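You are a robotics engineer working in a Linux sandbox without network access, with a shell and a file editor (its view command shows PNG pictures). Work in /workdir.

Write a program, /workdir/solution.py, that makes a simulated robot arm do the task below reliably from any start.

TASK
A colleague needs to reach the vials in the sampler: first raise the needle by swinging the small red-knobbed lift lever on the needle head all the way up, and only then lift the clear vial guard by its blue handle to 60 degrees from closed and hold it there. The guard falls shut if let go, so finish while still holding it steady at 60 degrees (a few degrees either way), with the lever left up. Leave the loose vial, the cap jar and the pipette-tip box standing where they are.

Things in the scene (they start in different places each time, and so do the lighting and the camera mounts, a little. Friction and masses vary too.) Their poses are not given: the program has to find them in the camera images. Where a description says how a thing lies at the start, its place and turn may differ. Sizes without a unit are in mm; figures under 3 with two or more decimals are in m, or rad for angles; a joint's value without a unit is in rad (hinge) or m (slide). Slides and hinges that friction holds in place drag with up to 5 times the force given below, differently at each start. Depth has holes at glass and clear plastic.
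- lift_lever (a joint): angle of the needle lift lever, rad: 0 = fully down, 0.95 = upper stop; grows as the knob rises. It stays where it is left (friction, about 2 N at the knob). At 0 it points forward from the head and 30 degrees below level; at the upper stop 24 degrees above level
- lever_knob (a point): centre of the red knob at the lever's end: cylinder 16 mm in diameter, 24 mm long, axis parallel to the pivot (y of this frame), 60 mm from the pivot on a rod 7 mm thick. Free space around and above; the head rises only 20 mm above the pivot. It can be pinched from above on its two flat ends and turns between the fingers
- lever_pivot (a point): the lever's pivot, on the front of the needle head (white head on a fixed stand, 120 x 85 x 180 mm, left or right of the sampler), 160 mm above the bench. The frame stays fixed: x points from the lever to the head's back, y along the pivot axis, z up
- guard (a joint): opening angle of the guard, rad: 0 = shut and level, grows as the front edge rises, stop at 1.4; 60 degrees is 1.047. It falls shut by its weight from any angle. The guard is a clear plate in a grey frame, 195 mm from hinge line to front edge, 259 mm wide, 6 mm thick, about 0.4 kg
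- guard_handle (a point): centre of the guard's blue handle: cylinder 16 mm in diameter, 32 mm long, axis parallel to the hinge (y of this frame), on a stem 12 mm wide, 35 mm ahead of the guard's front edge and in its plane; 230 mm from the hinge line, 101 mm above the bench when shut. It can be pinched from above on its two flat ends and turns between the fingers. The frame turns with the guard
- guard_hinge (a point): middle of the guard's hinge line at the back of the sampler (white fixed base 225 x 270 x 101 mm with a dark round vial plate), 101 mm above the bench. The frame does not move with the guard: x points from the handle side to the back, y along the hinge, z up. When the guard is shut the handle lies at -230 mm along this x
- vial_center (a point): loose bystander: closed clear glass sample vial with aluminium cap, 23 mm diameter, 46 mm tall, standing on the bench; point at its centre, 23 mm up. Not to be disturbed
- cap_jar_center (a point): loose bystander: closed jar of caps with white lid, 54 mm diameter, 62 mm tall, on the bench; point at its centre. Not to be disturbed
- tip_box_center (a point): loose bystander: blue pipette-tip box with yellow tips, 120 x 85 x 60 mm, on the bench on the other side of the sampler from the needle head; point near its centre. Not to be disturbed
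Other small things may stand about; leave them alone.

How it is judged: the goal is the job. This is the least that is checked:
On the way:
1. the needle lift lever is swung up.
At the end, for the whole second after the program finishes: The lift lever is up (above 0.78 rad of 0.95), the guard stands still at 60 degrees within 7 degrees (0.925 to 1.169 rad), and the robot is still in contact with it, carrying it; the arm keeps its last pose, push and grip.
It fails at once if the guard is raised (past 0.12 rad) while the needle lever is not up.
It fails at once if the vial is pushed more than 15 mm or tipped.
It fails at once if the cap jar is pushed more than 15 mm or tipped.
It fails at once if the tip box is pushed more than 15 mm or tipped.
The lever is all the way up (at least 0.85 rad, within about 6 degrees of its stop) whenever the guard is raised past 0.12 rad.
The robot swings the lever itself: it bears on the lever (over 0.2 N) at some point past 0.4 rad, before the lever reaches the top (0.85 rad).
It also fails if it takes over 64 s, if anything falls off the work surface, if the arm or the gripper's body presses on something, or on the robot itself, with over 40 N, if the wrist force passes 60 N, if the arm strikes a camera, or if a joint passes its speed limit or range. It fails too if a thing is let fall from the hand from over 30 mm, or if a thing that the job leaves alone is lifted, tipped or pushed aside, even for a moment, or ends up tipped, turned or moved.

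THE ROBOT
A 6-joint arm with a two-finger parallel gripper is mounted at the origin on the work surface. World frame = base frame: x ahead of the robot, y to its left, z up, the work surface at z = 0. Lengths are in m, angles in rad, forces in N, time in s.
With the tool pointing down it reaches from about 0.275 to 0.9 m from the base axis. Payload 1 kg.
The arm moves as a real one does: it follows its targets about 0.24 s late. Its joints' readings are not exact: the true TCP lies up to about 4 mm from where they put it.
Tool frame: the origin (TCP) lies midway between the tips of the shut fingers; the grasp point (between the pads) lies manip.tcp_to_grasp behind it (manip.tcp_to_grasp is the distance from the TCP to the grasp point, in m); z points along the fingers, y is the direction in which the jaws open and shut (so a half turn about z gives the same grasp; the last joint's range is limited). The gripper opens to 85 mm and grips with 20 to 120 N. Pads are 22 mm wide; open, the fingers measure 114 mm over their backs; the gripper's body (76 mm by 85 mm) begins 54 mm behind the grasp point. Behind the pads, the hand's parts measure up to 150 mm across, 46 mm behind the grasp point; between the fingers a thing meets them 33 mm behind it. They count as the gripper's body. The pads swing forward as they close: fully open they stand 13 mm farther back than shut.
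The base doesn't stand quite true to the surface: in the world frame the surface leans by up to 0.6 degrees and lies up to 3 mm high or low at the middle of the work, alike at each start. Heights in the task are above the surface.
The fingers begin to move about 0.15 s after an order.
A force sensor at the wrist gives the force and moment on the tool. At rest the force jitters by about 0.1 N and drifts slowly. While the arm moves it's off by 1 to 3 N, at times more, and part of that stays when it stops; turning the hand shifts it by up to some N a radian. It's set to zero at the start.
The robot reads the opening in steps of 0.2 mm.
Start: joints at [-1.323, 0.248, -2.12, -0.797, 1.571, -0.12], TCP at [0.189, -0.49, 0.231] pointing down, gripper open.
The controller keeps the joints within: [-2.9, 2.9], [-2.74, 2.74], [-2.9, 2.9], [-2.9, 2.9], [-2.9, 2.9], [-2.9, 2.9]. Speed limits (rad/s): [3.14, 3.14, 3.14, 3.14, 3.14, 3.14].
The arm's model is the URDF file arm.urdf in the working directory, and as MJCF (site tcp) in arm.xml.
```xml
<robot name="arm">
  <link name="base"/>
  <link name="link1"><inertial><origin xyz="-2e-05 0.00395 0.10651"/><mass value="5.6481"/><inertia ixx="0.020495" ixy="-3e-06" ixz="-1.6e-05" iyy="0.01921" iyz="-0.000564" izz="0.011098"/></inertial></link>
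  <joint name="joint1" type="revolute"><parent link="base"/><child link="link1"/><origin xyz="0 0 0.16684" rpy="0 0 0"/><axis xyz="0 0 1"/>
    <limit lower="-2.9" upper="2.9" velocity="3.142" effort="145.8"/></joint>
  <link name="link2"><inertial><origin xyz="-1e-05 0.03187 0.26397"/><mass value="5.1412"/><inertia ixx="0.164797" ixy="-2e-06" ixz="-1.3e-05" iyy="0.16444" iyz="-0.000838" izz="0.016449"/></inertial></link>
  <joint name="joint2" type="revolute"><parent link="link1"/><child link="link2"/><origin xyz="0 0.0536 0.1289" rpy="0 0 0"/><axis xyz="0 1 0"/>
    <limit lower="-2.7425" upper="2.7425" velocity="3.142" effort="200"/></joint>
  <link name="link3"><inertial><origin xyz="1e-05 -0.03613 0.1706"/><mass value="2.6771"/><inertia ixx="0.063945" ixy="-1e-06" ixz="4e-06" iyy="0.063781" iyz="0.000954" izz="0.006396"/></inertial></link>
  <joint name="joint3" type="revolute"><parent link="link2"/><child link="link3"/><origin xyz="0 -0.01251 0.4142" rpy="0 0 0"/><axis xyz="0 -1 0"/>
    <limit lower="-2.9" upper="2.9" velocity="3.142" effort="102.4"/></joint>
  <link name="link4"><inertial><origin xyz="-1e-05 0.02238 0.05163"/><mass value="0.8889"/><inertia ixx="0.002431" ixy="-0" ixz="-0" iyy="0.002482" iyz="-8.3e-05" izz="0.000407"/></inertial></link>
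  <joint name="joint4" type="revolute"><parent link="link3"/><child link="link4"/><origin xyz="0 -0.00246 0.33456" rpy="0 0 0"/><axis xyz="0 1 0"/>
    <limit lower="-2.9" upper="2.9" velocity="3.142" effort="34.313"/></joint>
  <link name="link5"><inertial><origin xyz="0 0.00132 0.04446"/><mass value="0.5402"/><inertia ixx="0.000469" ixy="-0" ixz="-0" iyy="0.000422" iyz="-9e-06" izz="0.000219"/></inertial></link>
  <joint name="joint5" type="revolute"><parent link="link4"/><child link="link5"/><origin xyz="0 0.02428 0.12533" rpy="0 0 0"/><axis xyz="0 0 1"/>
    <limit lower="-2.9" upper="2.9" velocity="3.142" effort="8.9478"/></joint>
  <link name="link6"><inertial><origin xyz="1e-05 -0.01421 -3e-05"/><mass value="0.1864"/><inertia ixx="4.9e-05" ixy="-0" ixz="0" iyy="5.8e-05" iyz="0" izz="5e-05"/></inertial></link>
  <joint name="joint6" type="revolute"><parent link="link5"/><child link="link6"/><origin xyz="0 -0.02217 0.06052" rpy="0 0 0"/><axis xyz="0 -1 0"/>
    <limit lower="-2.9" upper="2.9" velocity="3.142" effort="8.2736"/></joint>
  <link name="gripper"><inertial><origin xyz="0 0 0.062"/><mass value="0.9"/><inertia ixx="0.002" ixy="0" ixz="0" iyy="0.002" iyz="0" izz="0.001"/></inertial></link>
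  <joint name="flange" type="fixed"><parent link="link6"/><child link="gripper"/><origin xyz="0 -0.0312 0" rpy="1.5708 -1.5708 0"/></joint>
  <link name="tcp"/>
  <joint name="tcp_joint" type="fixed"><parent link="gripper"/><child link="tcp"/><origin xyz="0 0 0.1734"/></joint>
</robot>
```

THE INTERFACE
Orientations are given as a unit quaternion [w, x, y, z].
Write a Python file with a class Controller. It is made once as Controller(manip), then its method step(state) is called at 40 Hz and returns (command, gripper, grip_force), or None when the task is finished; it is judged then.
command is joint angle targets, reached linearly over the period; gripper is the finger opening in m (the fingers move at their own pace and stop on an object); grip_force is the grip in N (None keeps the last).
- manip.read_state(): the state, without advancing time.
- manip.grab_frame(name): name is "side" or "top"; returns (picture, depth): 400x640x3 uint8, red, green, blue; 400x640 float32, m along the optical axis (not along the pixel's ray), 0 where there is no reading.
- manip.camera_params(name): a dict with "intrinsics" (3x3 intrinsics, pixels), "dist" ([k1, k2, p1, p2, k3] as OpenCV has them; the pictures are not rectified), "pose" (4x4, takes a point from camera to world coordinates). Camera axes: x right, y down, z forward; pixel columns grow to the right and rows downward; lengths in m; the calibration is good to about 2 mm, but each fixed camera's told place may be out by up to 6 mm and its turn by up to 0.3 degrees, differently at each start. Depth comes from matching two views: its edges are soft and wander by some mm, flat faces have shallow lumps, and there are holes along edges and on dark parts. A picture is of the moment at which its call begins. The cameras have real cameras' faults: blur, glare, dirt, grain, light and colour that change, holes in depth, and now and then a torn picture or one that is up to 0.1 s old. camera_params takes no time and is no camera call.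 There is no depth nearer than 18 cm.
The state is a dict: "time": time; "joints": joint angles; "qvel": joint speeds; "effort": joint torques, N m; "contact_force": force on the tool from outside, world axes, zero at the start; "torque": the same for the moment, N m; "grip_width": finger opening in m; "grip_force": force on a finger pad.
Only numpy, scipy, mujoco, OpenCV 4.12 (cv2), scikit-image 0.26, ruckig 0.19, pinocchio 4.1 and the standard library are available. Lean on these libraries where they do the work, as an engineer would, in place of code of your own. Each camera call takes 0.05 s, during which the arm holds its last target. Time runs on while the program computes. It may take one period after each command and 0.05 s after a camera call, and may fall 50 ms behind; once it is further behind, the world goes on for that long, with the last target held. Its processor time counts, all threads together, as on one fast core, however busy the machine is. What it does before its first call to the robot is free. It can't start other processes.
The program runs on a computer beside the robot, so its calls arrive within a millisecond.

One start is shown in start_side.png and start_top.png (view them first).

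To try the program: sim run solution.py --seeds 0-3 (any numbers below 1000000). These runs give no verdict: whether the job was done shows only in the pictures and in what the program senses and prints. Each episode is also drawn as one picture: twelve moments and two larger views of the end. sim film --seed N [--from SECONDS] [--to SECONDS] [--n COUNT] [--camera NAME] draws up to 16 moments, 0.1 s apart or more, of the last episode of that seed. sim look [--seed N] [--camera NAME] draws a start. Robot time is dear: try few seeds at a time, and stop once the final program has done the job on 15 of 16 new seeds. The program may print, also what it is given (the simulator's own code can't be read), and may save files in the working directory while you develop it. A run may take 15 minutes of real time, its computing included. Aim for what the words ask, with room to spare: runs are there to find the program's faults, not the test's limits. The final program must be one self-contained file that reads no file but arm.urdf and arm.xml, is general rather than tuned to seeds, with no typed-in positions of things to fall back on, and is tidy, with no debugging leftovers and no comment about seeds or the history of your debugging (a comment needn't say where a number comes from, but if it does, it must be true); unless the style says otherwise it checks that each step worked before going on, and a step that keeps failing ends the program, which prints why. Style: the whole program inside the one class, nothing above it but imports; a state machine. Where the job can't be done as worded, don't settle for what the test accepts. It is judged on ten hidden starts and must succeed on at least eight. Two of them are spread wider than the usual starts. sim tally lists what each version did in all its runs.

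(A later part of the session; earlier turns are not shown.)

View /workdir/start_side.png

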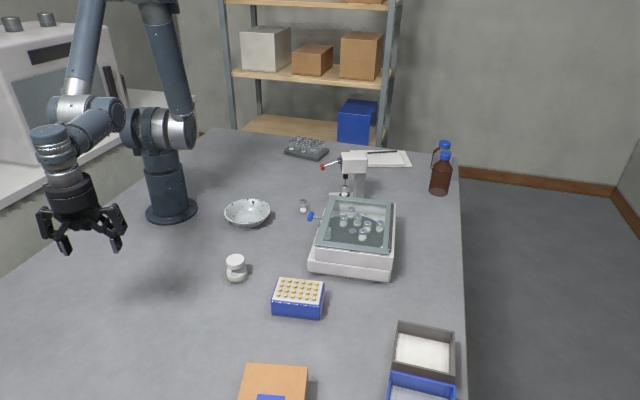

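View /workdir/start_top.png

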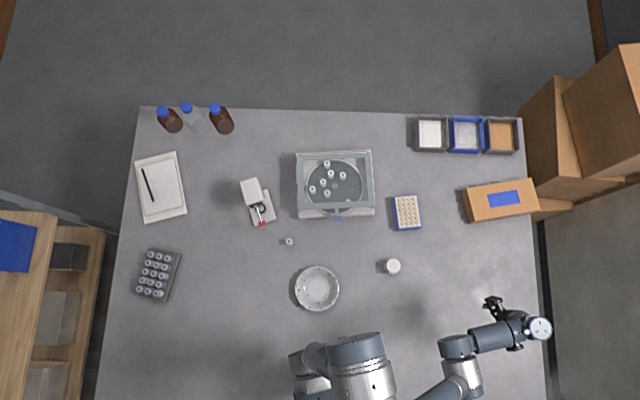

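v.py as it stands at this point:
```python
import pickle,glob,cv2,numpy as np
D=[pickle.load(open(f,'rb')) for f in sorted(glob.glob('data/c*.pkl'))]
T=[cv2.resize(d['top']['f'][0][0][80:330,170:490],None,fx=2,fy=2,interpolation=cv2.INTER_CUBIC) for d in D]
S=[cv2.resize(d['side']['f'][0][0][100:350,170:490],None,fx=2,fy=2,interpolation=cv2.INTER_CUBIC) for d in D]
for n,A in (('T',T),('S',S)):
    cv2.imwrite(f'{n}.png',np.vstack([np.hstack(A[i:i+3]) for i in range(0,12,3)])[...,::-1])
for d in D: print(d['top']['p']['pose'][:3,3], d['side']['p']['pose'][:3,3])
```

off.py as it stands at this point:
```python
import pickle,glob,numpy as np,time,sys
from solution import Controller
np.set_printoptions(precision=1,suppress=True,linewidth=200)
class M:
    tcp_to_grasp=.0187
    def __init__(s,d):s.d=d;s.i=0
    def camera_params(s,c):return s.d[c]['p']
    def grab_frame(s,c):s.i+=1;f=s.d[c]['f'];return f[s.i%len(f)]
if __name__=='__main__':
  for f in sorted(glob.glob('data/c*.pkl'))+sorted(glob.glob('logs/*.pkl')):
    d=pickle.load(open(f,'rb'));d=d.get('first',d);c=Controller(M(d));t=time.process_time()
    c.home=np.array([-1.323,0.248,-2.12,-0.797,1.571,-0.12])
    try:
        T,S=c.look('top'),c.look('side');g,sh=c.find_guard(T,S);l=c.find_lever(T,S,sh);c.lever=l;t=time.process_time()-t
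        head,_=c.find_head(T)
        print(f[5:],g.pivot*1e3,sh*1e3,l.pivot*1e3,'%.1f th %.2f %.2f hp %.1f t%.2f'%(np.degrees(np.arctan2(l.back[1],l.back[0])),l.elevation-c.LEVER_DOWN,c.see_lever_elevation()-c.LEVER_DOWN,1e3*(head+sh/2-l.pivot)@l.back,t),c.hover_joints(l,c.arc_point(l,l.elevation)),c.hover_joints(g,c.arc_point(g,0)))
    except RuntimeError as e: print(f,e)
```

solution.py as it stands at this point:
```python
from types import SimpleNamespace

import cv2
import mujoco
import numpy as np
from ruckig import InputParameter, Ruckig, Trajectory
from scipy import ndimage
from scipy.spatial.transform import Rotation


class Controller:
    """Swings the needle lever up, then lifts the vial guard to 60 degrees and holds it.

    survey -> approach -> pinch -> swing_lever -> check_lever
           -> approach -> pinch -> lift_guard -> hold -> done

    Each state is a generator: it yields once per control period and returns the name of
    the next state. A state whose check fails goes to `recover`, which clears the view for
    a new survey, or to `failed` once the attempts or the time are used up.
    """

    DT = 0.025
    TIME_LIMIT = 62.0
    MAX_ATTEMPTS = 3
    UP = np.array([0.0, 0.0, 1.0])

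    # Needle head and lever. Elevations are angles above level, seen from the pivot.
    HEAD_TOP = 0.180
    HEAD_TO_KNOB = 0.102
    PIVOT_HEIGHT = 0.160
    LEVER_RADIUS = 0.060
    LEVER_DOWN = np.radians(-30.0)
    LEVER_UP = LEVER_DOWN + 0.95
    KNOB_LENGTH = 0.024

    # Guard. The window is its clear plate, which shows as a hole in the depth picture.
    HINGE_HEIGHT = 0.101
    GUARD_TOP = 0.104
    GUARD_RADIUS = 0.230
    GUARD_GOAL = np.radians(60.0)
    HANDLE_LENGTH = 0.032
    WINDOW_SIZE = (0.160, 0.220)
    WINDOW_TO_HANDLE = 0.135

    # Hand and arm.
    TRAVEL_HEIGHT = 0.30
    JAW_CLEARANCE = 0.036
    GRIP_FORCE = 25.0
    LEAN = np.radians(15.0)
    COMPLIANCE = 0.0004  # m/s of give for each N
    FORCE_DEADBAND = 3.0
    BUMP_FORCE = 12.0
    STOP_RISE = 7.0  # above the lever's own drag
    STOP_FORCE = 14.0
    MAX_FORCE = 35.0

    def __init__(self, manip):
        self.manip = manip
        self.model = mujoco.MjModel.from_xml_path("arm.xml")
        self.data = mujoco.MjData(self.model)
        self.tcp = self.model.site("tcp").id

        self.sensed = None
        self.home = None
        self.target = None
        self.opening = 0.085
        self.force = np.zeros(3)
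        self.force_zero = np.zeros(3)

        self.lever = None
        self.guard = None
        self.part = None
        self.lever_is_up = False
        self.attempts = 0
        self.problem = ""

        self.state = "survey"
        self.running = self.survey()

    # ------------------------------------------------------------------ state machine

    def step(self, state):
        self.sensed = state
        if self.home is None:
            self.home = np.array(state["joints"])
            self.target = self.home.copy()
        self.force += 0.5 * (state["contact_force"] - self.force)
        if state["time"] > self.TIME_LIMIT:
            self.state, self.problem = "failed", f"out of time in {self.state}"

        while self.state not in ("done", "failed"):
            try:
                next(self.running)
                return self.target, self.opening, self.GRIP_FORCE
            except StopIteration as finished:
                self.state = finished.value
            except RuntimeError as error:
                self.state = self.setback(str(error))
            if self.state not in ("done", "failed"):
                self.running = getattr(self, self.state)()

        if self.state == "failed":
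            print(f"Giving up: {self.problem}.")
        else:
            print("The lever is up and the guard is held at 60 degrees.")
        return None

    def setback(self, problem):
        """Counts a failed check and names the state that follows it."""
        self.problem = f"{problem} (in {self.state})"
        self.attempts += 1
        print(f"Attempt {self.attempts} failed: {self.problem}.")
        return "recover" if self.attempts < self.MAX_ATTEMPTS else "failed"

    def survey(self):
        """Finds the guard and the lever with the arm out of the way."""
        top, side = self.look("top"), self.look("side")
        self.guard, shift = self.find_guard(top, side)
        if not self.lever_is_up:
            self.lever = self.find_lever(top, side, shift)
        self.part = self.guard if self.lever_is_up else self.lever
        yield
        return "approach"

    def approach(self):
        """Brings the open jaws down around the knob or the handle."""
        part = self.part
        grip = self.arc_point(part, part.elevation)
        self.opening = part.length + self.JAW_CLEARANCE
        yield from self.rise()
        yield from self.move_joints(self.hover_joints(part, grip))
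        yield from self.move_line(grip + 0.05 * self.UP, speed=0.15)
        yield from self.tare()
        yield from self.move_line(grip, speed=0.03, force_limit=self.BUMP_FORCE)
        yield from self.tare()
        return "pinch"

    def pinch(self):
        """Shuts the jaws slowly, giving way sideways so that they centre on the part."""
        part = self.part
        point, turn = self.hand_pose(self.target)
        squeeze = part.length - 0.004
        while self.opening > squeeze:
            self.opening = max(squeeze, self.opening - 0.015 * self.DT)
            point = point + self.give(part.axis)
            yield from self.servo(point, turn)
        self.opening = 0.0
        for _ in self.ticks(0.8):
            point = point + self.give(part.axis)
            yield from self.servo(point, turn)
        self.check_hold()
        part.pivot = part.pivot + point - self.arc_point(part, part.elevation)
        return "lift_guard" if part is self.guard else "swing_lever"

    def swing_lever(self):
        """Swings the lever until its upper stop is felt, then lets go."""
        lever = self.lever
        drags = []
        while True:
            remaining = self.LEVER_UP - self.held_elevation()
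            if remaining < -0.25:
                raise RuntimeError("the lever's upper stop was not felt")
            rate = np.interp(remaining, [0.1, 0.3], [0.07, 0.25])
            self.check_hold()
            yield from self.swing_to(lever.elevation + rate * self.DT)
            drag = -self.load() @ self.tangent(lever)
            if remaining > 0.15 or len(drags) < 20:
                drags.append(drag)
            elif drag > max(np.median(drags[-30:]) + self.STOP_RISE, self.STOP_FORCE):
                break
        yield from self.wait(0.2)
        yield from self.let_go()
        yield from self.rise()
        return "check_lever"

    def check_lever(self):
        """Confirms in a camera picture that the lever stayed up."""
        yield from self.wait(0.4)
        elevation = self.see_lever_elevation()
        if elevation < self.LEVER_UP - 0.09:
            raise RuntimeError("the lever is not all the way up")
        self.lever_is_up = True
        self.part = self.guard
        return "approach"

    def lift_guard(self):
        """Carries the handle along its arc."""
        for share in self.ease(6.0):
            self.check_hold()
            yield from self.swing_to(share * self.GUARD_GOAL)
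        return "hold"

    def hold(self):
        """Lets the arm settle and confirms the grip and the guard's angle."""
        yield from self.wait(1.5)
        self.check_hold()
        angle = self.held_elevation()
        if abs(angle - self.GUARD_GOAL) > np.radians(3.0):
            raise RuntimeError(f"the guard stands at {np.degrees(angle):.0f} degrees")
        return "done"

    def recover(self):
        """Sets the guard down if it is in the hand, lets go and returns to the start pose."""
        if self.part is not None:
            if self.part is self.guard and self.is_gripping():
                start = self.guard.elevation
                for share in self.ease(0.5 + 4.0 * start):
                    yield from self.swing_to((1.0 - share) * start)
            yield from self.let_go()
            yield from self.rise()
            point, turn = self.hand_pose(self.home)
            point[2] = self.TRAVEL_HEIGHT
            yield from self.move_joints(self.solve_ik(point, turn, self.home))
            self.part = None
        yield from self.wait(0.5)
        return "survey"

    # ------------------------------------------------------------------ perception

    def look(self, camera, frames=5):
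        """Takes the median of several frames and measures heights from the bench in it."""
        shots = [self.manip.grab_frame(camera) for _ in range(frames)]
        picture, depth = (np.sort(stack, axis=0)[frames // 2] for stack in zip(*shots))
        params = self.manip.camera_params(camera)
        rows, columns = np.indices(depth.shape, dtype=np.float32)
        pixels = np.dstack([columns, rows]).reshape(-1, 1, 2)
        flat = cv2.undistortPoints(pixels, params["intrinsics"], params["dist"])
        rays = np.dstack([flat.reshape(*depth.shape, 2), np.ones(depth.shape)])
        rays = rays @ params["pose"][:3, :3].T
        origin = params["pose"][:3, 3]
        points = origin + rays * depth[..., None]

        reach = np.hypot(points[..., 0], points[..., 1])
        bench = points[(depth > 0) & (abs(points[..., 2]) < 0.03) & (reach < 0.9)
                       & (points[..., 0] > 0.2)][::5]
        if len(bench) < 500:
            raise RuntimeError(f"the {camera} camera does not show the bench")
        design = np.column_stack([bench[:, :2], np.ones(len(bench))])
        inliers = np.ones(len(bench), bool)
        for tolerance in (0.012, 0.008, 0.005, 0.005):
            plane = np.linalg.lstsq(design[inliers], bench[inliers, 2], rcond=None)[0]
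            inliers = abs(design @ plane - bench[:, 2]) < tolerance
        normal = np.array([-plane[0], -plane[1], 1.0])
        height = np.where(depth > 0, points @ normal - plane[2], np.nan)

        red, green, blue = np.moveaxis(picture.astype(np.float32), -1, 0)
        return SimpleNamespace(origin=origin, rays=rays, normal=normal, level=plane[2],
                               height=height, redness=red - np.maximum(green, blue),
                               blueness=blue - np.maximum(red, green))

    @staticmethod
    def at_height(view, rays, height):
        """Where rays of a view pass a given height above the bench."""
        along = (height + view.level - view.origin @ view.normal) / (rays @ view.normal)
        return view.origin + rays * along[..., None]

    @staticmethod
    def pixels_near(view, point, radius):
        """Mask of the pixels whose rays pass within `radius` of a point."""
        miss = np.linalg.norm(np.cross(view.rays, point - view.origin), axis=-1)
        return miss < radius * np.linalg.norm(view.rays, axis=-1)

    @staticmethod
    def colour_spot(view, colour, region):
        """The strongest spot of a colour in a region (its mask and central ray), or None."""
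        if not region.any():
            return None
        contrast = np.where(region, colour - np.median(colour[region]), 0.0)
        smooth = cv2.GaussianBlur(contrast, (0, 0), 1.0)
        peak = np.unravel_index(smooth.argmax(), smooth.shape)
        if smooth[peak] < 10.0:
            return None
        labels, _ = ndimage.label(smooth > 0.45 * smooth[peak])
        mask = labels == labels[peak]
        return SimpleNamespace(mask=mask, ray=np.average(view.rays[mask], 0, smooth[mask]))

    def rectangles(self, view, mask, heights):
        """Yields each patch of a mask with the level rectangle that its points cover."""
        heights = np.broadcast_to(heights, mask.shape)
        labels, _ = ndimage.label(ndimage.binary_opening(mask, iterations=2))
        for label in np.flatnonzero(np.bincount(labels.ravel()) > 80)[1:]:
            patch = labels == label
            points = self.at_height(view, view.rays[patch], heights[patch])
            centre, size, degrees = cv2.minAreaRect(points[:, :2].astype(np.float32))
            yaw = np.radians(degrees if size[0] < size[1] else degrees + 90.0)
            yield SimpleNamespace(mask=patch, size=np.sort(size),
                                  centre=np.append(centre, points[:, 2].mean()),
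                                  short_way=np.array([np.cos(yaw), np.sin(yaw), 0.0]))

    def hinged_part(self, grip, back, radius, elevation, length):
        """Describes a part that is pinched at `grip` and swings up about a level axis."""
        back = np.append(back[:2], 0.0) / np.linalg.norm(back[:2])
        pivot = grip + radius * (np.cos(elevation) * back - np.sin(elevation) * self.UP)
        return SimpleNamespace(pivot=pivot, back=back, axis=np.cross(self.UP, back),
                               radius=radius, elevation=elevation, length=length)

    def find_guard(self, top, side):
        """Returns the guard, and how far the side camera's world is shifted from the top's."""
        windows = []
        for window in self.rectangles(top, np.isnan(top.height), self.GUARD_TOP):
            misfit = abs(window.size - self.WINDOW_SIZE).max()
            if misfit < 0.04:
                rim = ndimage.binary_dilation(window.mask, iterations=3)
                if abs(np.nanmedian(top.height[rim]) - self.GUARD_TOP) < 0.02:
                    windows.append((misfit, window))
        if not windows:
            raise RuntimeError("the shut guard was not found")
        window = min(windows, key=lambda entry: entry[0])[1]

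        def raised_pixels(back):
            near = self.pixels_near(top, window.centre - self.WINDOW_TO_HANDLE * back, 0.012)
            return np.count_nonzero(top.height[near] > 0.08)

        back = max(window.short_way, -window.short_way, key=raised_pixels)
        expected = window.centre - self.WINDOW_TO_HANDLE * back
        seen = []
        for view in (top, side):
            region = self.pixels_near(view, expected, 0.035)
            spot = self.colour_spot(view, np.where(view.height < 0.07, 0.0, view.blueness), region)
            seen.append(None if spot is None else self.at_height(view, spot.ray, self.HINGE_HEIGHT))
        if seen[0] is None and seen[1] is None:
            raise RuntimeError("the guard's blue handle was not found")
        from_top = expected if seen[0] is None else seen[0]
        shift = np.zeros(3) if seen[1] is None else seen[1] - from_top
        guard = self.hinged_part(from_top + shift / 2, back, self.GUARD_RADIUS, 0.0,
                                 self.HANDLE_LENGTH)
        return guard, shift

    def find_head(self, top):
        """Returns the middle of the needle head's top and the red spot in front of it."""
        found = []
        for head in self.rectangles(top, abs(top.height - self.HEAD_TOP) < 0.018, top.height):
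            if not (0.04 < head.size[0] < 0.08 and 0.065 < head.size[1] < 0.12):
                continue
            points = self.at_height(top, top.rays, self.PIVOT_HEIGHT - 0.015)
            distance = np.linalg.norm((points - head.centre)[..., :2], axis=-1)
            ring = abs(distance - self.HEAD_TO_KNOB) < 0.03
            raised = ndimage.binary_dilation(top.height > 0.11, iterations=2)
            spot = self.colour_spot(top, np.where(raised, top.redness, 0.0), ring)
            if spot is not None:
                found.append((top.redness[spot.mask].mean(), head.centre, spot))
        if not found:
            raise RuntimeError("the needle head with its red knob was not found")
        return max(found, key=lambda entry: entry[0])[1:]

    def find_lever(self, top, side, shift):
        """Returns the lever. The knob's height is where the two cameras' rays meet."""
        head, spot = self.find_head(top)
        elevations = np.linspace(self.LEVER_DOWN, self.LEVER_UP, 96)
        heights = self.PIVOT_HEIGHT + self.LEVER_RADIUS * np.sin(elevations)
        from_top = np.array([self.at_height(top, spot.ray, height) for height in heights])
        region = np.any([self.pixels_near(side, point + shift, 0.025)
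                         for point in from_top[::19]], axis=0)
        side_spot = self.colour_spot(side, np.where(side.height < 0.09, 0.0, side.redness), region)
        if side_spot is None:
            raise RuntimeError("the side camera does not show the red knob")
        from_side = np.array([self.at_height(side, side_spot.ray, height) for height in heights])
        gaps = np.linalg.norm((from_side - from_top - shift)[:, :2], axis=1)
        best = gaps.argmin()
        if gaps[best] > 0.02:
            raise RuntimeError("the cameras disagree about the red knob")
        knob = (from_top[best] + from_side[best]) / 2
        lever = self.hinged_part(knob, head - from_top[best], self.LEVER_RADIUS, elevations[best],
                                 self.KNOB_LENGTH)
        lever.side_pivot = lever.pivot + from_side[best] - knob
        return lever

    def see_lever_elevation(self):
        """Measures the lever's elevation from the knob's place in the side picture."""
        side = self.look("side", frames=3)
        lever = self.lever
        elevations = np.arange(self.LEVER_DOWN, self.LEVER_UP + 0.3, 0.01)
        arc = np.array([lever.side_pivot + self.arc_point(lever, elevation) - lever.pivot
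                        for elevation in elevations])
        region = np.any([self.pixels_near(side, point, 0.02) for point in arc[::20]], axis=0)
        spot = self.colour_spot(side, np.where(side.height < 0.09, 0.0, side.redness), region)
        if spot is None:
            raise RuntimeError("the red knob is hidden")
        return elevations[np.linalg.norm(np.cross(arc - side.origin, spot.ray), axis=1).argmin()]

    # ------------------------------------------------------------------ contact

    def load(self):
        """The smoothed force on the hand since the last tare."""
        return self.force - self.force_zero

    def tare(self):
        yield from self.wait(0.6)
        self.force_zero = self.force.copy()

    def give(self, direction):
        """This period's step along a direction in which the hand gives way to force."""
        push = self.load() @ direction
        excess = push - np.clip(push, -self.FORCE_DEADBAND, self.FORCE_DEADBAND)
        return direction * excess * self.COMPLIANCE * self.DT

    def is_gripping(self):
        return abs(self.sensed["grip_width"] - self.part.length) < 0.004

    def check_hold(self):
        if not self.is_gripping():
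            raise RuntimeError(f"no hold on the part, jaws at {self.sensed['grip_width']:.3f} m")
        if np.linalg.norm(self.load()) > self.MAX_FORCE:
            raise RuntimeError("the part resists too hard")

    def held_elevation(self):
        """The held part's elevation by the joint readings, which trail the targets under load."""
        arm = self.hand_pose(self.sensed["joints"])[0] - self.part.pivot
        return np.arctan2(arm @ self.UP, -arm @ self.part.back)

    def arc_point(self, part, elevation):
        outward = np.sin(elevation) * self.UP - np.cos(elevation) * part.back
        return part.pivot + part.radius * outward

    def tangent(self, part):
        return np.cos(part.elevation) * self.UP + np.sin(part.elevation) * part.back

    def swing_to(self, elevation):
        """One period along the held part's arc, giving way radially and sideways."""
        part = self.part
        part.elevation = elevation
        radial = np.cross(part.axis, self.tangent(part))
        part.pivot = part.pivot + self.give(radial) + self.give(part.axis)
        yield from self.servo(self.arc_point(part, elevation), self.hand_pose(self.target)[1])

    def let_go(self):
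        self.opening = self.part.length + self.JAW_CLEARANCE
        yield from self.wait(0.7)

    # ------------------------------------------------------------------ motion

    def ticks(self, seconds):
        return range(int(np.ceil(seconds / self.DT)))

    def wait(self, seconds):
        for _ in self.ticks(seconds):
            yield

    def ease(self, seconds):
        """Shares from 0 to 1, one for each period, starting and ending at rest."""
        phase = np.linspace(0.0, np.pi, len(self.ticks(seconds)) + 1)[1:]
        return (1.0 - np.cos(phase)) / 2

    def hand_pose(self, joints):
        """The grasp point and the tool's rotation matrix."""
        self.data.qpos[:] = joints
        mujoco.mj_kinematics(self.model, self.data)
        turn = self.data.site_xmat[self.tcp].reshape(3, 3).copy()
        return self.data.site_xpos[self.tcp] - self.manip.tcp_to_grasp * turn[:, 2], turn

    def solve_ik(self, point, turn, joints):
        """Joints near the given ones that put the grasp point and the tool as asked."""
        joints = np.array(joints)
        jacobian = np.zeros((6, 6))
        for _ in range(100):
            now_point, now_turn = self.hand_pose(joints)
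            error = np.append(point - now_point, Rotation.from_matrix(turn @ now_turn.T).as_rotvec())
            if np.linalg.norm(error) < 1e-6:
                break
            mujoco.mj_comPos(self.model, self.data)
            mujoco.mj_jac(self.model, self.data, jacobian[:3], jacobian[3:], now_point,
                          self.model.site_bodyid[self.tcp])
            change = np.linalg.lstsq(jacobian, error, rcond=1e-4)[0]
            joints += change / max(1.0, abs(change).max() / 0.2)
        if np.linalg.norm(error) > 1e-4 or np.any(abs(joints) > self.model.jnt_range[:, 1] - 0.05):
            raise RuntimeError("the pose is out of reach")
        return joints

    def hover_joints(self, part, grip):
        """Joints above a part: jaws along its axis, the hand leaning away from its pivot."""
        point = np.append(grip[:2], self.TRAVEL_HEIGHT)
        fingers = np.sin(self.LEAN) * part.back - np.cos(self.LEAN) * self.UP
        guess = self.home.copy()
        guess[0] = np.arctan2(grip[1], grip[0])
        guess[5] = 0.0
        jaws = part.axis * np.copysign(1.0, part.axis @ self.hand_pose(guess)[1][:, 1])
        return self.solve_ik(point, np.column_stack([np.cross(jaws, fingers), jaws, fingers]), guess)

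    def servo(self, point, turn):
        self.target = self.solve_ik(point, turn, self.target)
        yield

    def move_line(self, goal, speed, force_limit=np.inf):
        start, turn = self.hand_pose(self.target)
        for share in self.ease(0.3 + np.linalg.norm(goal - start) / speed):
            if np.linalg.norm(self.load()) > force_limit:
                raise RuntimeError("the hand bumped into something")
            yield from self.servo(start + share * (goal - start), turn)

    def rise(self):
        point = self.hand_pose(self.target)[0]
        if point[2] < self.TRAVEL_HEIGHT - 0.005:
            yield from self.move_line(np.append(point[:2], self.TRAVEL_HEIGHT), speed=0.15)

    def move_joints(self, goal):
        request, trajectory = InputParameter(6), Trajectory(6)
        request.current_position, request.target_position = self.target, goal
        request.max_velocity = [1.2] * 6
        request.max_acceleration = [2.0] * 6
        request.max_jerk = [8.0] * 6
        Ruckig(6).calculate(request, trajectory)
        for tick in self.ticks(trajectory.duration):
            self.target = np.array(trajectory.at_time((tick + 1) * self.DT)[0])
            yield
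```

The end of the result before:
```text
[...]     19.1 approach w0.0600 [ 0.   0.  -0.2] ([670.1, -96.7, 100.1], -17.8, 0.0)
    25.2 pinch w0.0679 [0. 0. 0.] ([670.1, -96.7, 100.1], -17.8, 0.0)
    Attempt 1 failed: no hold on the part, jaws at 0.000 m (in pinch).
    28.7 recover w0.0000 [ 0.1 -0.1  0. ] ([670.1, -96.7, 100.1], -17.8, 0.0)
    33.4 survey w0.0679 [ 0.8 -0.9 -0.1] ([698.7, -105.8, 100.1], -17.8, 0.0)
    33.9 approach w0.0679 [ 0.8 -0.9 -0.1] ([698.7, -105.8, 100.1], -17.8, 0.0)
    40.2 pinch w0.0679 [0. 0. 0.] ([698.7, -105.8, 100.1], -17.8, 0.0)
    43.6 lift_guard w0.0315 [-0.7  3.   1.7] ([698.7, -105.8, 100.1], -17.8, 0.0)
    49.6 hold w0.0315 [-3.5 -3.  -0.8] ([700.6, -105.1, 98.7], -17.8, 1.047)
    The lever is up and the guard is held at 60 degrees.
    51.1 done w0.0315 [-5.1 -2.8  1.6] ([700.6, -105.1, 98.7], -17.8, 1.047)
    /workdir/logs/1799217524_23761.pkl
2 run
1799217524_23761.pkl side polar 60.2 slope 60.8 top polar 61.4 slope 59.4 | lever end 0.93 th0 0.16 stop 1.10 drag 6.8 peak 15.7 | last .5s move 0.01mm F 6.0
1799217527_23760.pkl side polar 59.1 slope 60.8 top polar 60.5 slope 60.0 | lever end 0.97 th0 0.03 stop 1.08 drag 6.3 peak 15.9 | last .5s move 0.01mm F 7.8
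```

```bash
cd /workdir; python3 - <<'E'
s=open('solution.py').read()
a=s.index("    def find_lever(");b=s.index("    def see_lever_elevation")
s=s[:a]+'''    def find_lever(self, top, side, shift):
        """Returns the lever. The knob's height is where the two cameras' rays meet, or,
        if the head hides the knob from the side, what the top camera's depth says."""
        head, spot = self.find_head(top)
        elevations = np.linspace(self.LEVER_DOWN, self.LEVER_UP, 96)
        heights = self.PIVOT_HEIGHT + self.LEVER_RADIUS * np.sin(elevations)
        from_top = np.array([self.at_height(top, spot.ray, height) for height in heights])
        best = abs(heights - np.nan_to_num(top.height[spot.mask]).max()).argmin()
        offset = shift

        side_spot = self.red_spot_along(side, from_top + shift)
        if side_spot is not None:
            offsets = [self.at_height(side, side_spot.ray, height) for height in heights] - from_top
            gaps = np.linalg.norm((offsets - shift)[:, :2], axis=1)
            if gaps.min() < 0.015:
                best = gaps.argmin()
                offset = offsets[best]

        lever = self.hinged_part(from_top[best] + offset / 2, head - from_top[best],
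                                 self.LEVER_RADIUS, elevations[best], self.KNOB_LENGTH)
        lever.side_offset = offset / 2
        return lever

    def red_spot_along(self, view, path):
        """The red spot, well above the bench, that lies near a path of points, or None."""
        region = np.any([self.pixels_near(view, point, 0.022) for point in path[::19]], axis=0)
        return self.colour_spot(view, np.where(view.height < 0.09, 0.0, view.redness), region)

'''+s[b:]
a=s.index("        arc = np.array([lever.side_pivot");b=s.index("        if spot is None:\n            raise RuntimeError(\"the red knob is hidden")
s=s[:a]+'''        arc = lever.seen_pivot - lever.pivot + [self.arc_point(lever, e) for e in elevations]
        spot = self.red_spot_along(side, arc)
'''+s[b:]
s=s.replace("lever.side_offset = offset / 2","lever.seen_pivot = lever.pivot + offset / 2  # as the side camera places it")
open('solution.py','w').write(s)
E
cat > off2.py <<'E'
from off import *
for f in sorted(glob.glob('data/c*.pkl'))+sorted(glob.glob('logs/*.pkl')):
    d=pickle.load(open(f,'rb'));d=d.get('first',d);c=Controller(M(d))
    T,S=c.look('top'),c.look('side');g,sh=c.find_guard(T,S);l=c.find_lever(T,S,sh);c.lever=l;e=c.see_lever_elevation()
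    S.redness*=0;l2=c.find_lever(T,S,sh)
    print('%.2f %.2f %.2f'%(l.elevation+.5236,e+.5236,l2.elevation+.5236),(c.arc_point(l2,l2.elevation)-c.arc_point(l,l.elevation))*1e3)
E
python3 off2.py
```

```text
0.02 0.02 0.17 [-1.6  1.2  8.5]
0.22 0.22 0.36 [-2.   1.6  8.2]
0.23 0.23 0.41 [-2.7  2.3 10.3]
0.09 0.09 0.22 [-0.6  2.   7.5]
0.03 0.03 0.24 [-1.   4.1 10.9]
0.10 0.10 0.18 [-1.4 -1.4  4.4]
0.00 0.00 0.13 [-1.9  0.3  6.6]
0.05 0.05 0.15 [-1.   1.3  6. ]
0.05 0.05 0.17 [-1.1 -1.4  6.7]
0.22 0.22 0.31 [-0.  -0.9  4.3]
0.21 0.21 0.34 [-1.   1.4  7.5]
0.03 0.03 0.09 [ 0.1 -0.7  3. ]
0.02 0.02 0.17 [-1.6  1.2  8.5]
0.03 0.03 0.24 [-1.   4.1 10.9]
0.14 0.14 0.34 [-2.4  2.9 11.2]
0.20 0.20 0.31 [-2.2 -2.   6.8]
0.13 0.13 0.27 [-0.8 -1.6  7.8]
0.02 0.02 0.19 [-0.1 -2.2  8.8]
0.10 0.10 0.33 [-3.1  2.2 12.2]
0.03 0.03 0.17 [-0.5  2.8  8.1]
0.14 0.14 0.34 [-2.4  2.9 11.2]
0.02 0.02 0.19 [-0.1 -2.2  8.8]
```

```bash
cd /workdir; python3 - <<'E'
s=open('solution.py').read()
def rep(a,b):
    global s
    assert s.count(a)==1,a
    s=s.replace(a,b)
rep("""        best = abs(heights - np.nan_to_num(top.height[spot.mask]).max()).argmin()
""","""        knob_top = np.nan_to_num(top.height[spot.mask]).max()
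        best = abs(heights + self.KNOB_RADIUS - knob_top).argmin()
""")
rep("    KNOB_LENGTH = 0.024\n","    KNOB_LENGTH = 0.024\n    KNOB_RADIUS = 0.008\n")
rep("""        else:
            print("The lever is up and the guard is held at 60 degrees.")
""","")
rep("""        self.lever_is_up = True
""","""        print(f"The lever is up, at {elevation - self.LEVER_DOWN:.2f} rad.")
        self.lever_is_up = True
""")
rep("""        return "done"
""","""        print(f"The guard is held at {np.degrees(angle):.1f} degrees.")
        return "done"
""")
open('solution.py','w').write(s)
E
python3 off2.py | head -5; sim run solution.py --seeds 100-107
```

```text
0.02 0.02 0.02 [-0.4 -0.4  0.3]
0.22 0.22 0.23 [-0.6 -0.1  0.6]
0.23 0.23 0.27 [-0.7  0.6  2. ]
0.09 0.09 0.07 [ 0.8  0.  -0.8]
0.03 0.03 0.10 [0.2 1.7 3. ]
seed 100: ran (38.09 s, 0.29 s of it while the program computed)
  peaks (forces smoothed over 0.04 s; joint_speed as a share of its limit): {'wrist_N': 15.1, 'joint_speed': 0.38}
  printed:
    The lever is up, at 0.97 rad.
    The guard is held at 60.4 degrees.
seed 101: ran (37.12 s, 0.24 s of it while the program computed)
  peaks (forces smoothed over 0.04 s; joint_speed as a share of its limit): {'wrist_N': 16.9, 'joint_speed': 0.28}
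  printed:
    The lever is up, at 0.97 rad.
    The guard is held at 60.2 degrees.
seed 102: ran (37.67 s, 0.24 s of it while the program computed)
  peaks (forces smoothed over 0.04 s; joint_speed as a share of its limit): {'wrist_N': 16.68, 'joint_speed': 0.32}
  printed:
    The lever is up, at 0.96 rad.
    The guard is held at 60.2 degrees.
seed 103: ran (39.41 s, 0.21 s of it while the program computed)
  peaks (forces smoothed over 0.04 s; joint_speed as a share of its limit): {'wrist_N': 24.51, 'joint_speed': 0.38}
  printed:
    The lever is up, at 0.96 rad.
    The guard is held at 59.0 degrees.
seed 104: ran (39.58 s, 0.23 s of it while the program computed)
  peaks (forces smoothed over 0.04 s; joint_speed as a share of its limit): {'wrist_N': 15.72, 'joint_speed': 0.38}
  printed:
    The lever is up, at 0.95 rad.
    The guard is held at 60.2 degrees.
seed 105: ran (37.18 s, 0.23 s of it while the program computed)
  peaks (forces smoothed over 0.04 s; joint_speed as a share of its limit): {'wrist_N': 17.99, 'joint_speed': 0.29}
  printed:
    The lever is up, at 0.93 rad.
    The guard is held at 60.3 degrees.
seed 106: ran (38.43 s, 0.23 s of it while the program computed)
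  peaks (forces smoothed over 0.04 s; joint_speed as a share of its limit): {'wrist_N': 17.84, 'joint_speed': 0.38}
  printed:
    The lever is up, at 0.95 rad.
    The guard is held at 60.3 degrees.
seed 107: ran (36.87 s, 0.24 s of it while the program computed)
  peaks (forces smoothed over 0.04 s; joint_speed as a share of its limit): {'wrist_N': 17.02, 'joint_speed': 0.34}
  printed:
    The lever is up, at 0.99 rad.
    The guard is held at 60.3 degrees.
seed 100 drawn, picture: /workdir/pics/film_30_100.png
seed 101 drawn, picture: /workdir/pics/film_30_101.png
seed 102 drawn, picture: /workdir/pics/film_30_102.png
seed 103 drawn, picture: /workdir/pics/film_30_103.png
seed 104 drawn, picture: /workdir/pics/film_30_104.png
seed 105 drawn, picture: /workdir/pics/film_30_105.png
seed 106 drawn, picture: /workdir/pics/film_30_106.png
seed 107 drawn, picture: /workdir/pics/film_30_107.png
8 run
```

```bash
cd /workdir; sim run solution.py --seeds 108-115 | grep -v drawn; sim tally; python3 - <<'E'
import cv2,glob,numpy as np
for k,r in enumerate((range(100,108),range(108,116))):
    A=[]
    for s in r:
        im=cv2.imread(glob.glob(f'pics/film_*_{s}.png')[0])[675:]
        A.append(cv2.resize(np.hstack([im[100:340,130:470],im[90:330,740:1060]]),None,fx=1.45,fy=1.45,interpolation=cv2.INTER_CUBIC))
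    cv2.imwrite(f'e{k}.png',np.vstack([np.hstack(A[i:i+2]) for i in range(0,8,2)]))
E
```

View /workdir/e0.png

View /workdir/e1.png

```text
seed 108: ran (37.08 s, 0.25 s of it while the program computed)
  peaks (forces smoothed over 0.04 s; joint_speed as a share of its limit): {'wrist_N': 19.33, 'joint_speed': 0.36}
  printed:
    The lever is up, at 0.97 rad.
    The guard is held at 60.2 degrees.
seed 109: ran (38.43 s, 0.25 s of it while the program computed)
  peaks (forces smoothed over 0.04 s; joint_speed as a share of its limit): {'wrist_N': 16.0, 'joint_speed': 0.38}
  printed:
    The lever is up, at 1.00 rad.
    The guard is held at 60.3 degrees.
seed 110: ran (38.49 s, 0.17 s of it while the program computed)
  peaks (forces smoothed over 0.04 s; joint_speed as a share of its limit): {'wrist_N': 15.71, 'joint_speed': 0.38}
  printed:
    The lever is up, at 0.93 rad.
    The guard is held at 60.0 degrees.
seed 111: ran (38.6 s, 0.25 s of it while the program computed)
  peaks (forces smoothed over 0.04 s; joint_speed as a share of its limit): {'wrist_N': 14.69, 'joint_speed': 0.38}
  printed:
    The lever is up, at 0.95 rad.
    The guard is held at 60.2 degrees.
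seed 112: ran (39.03 s, 0.26 s of it while the program computed)
  peaks (forces smoothed over 0.04 s; joint_speed as a share of its limit): {'wrist_N': 19.04, 'joint_speed': 0.38}
  printed:
    The lever is up, at 0.97 rad.
    The guard is held at 60.2 degrees.
seed 113: ran (36.96 s, 0.16 s of it while the program computed)
  peaks (forces smoothed over 0.04 s; joint_speed as a share of its limit): {'wrist_N': 17.17, 'joint_speed': 0.27}
  printed:
    The lever is up, at 0.94 rad.
    The guard is held at 60.3 degrees.
seed 114: ran (38.03 s, 0.23 s of it while the program computed)
  peaks (forces smoothed over 0.04 s; joint_speed as a share of its limit): {'wrist_N': 15.31, 'joint_speed': 0.38}
  printed:
    The lever is up, at 0.90 rad.
    The guard is held at 60.2 degrees.
seed 115: ran (36.84 s, 0.19 s of it while the program computed)
  peaks (forces smoothed over 0.04 s; joint_speed as a share of its limit): {'wrist_N': 18.29, 'joint_speed': 0.29}
  printed:
    The lever is up, at 0.95 rad.
    The guard is held at 60.2 degrees.
8 run
version 1, cap.py: 12 runs, on seeds 0-11; peak wrist force 0 N, highest fall 0 mm, largest shift of a thing to be left alone 0 mm
version 2, dev.py: 2 runs, on seeds 0-1; peak wrist force 19 N, highest fall 0 mm, largest shift of a thing to be left alone 0 mm
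version 3, dev.py: 6 runs, on seeds 20-25; peak wrist force 24 N, highest fall 0 mm, largest shift of a thing to be left alone 0 mm
version 4, fault.py: 2 runs, on seeds 22-23; peak wrist force 18 N, highest fall 0 mm, largest shift of a thing to be left alone 0 mm
version 5, solution.py as it stands: 16 runs, on seeds 100-115; peak wrist force 24 N, highest fall 0 mm, largest shift of a thing to be left alone 0 mm
```

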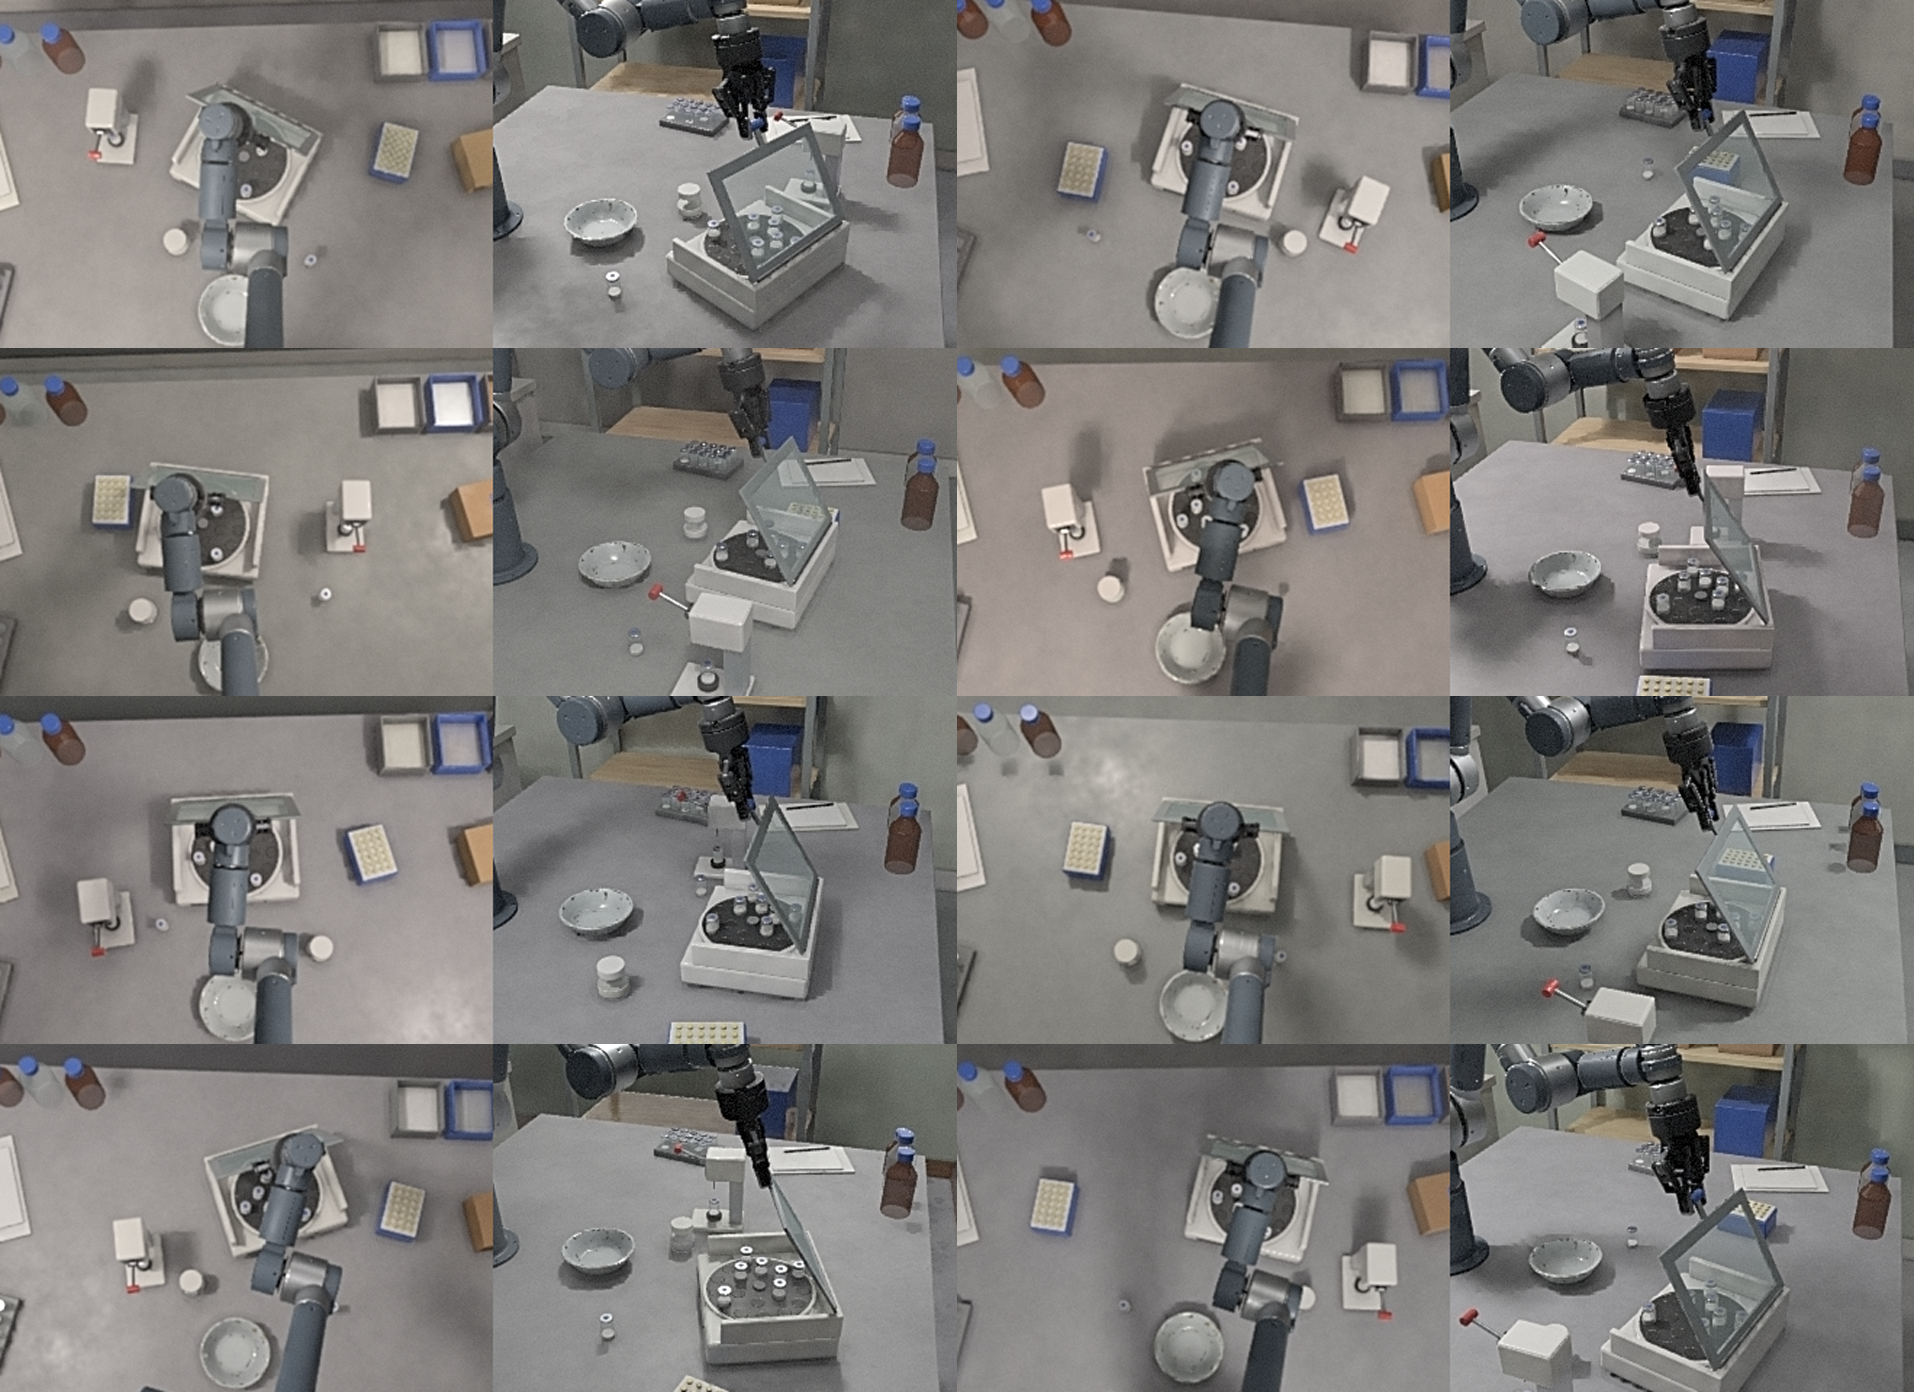

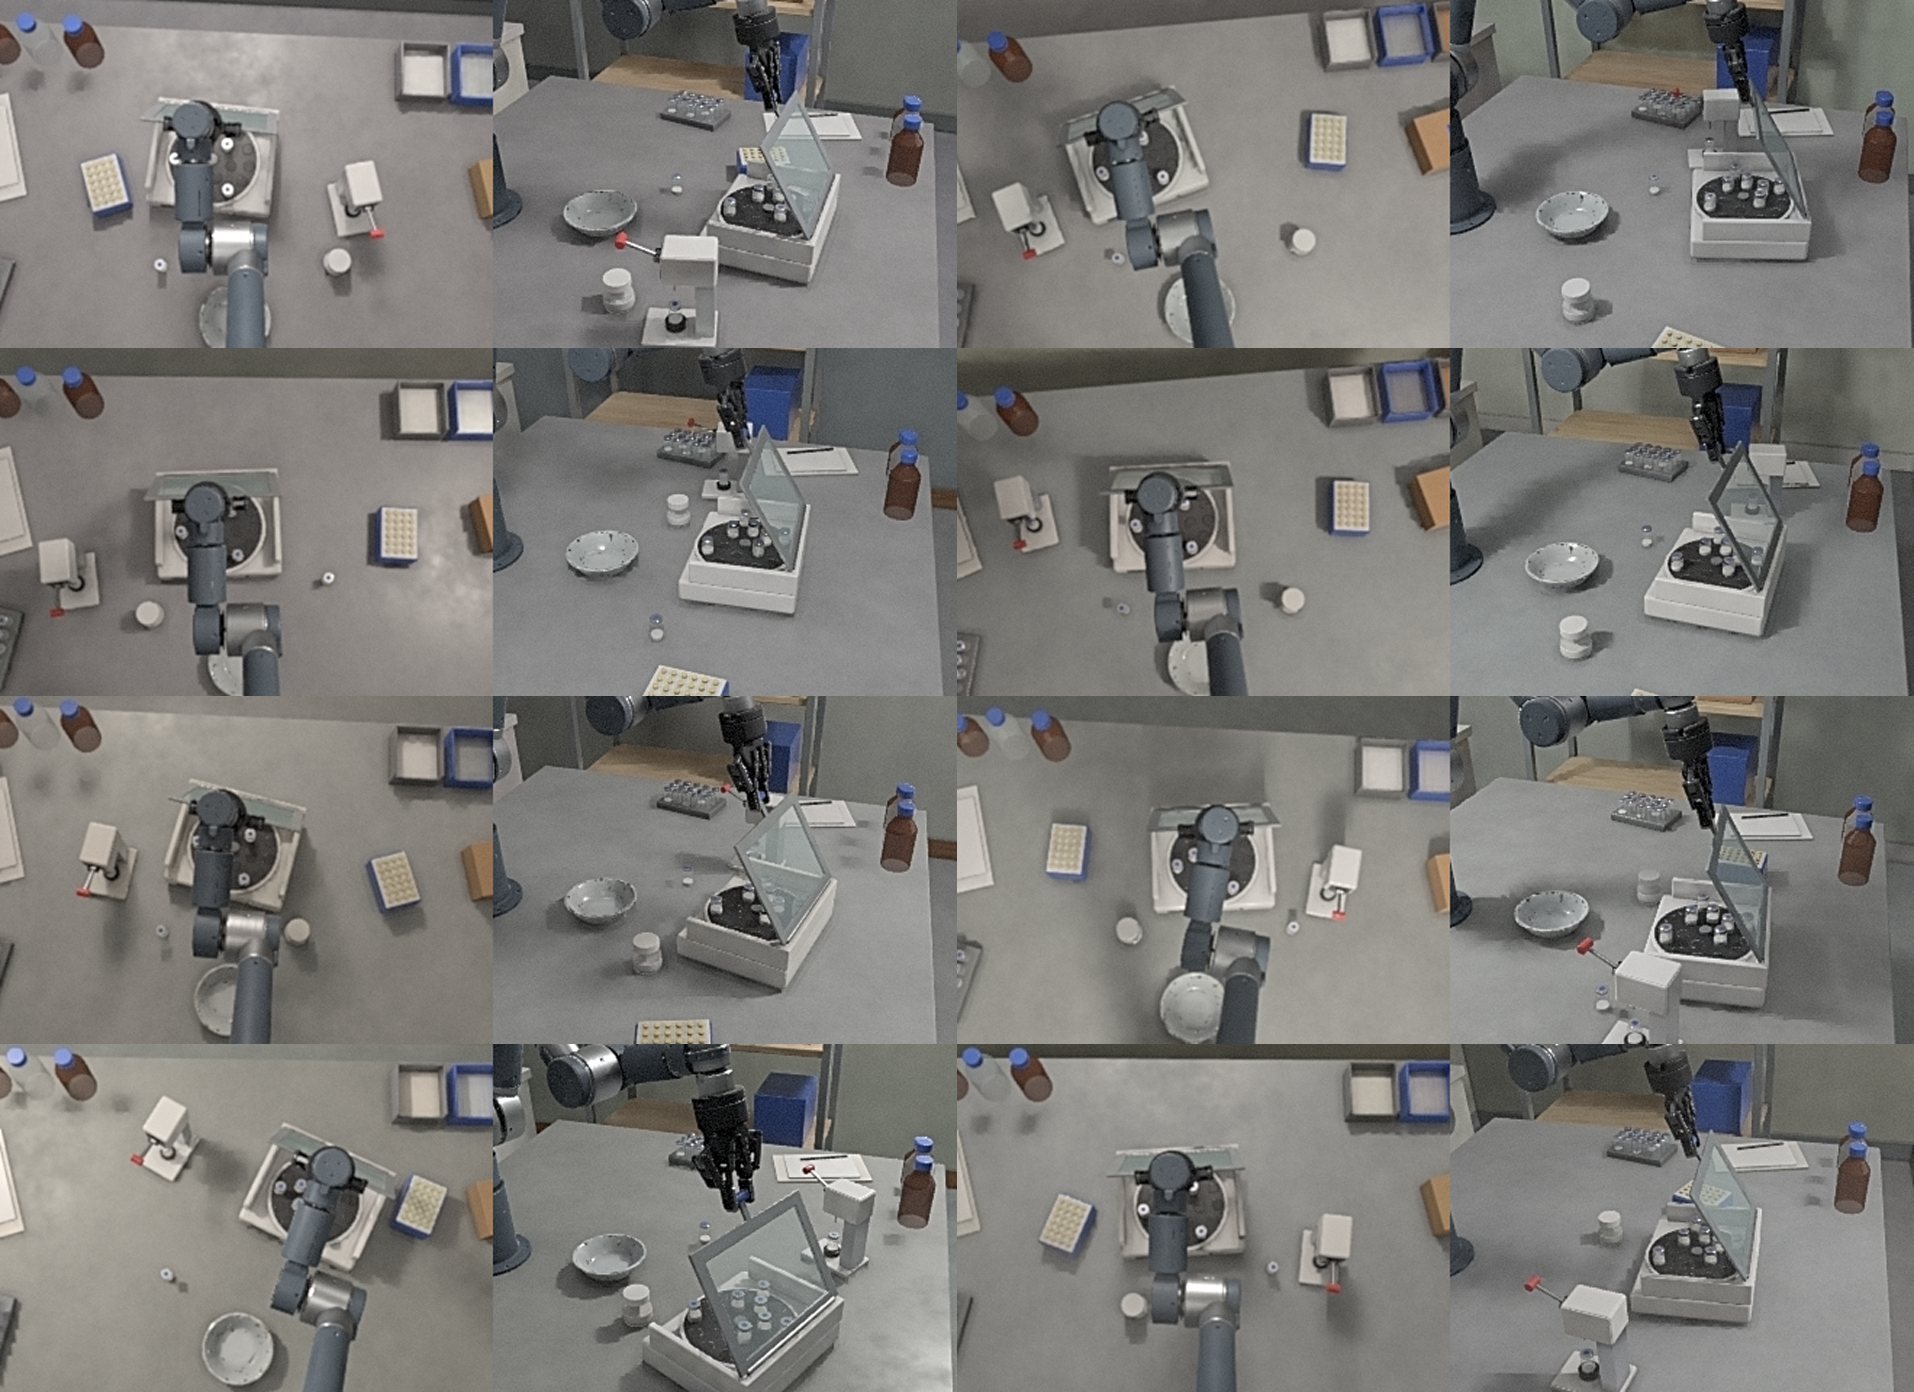

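```bash
cd /workdir; rm -rf cap.py v.py v2.py p.py pl.py ev.py off.py off2.py tail.py dev.py fault.py data logs __pycache__ S.png T.png x.png e0.png e1.png top_z.png side_z.png; ls; grep -nE "^[a-zA-Z]|seed|pickle|open\(" solution.py; sim tally | tail -1
```

```text
arm.urdf
arm.xml
pics
solution.py
start_side.png
start_top.png
1:from types import SimpleNamespace
3:import cv2
4:import mujoco
5:import numpy as np
6:from ruckig import InputParameter, Ruckig, Trajectory
7:from scipy import ndimage
8:from scipy.spatial.transform import Rotation
11:class Controller:
version 5, solution.py as it stands: 16 runs, on seeds 100-115; peak wrist force 24 N, highest fall 0 mm, largest shift of a thing to be left alone 0 mm
```

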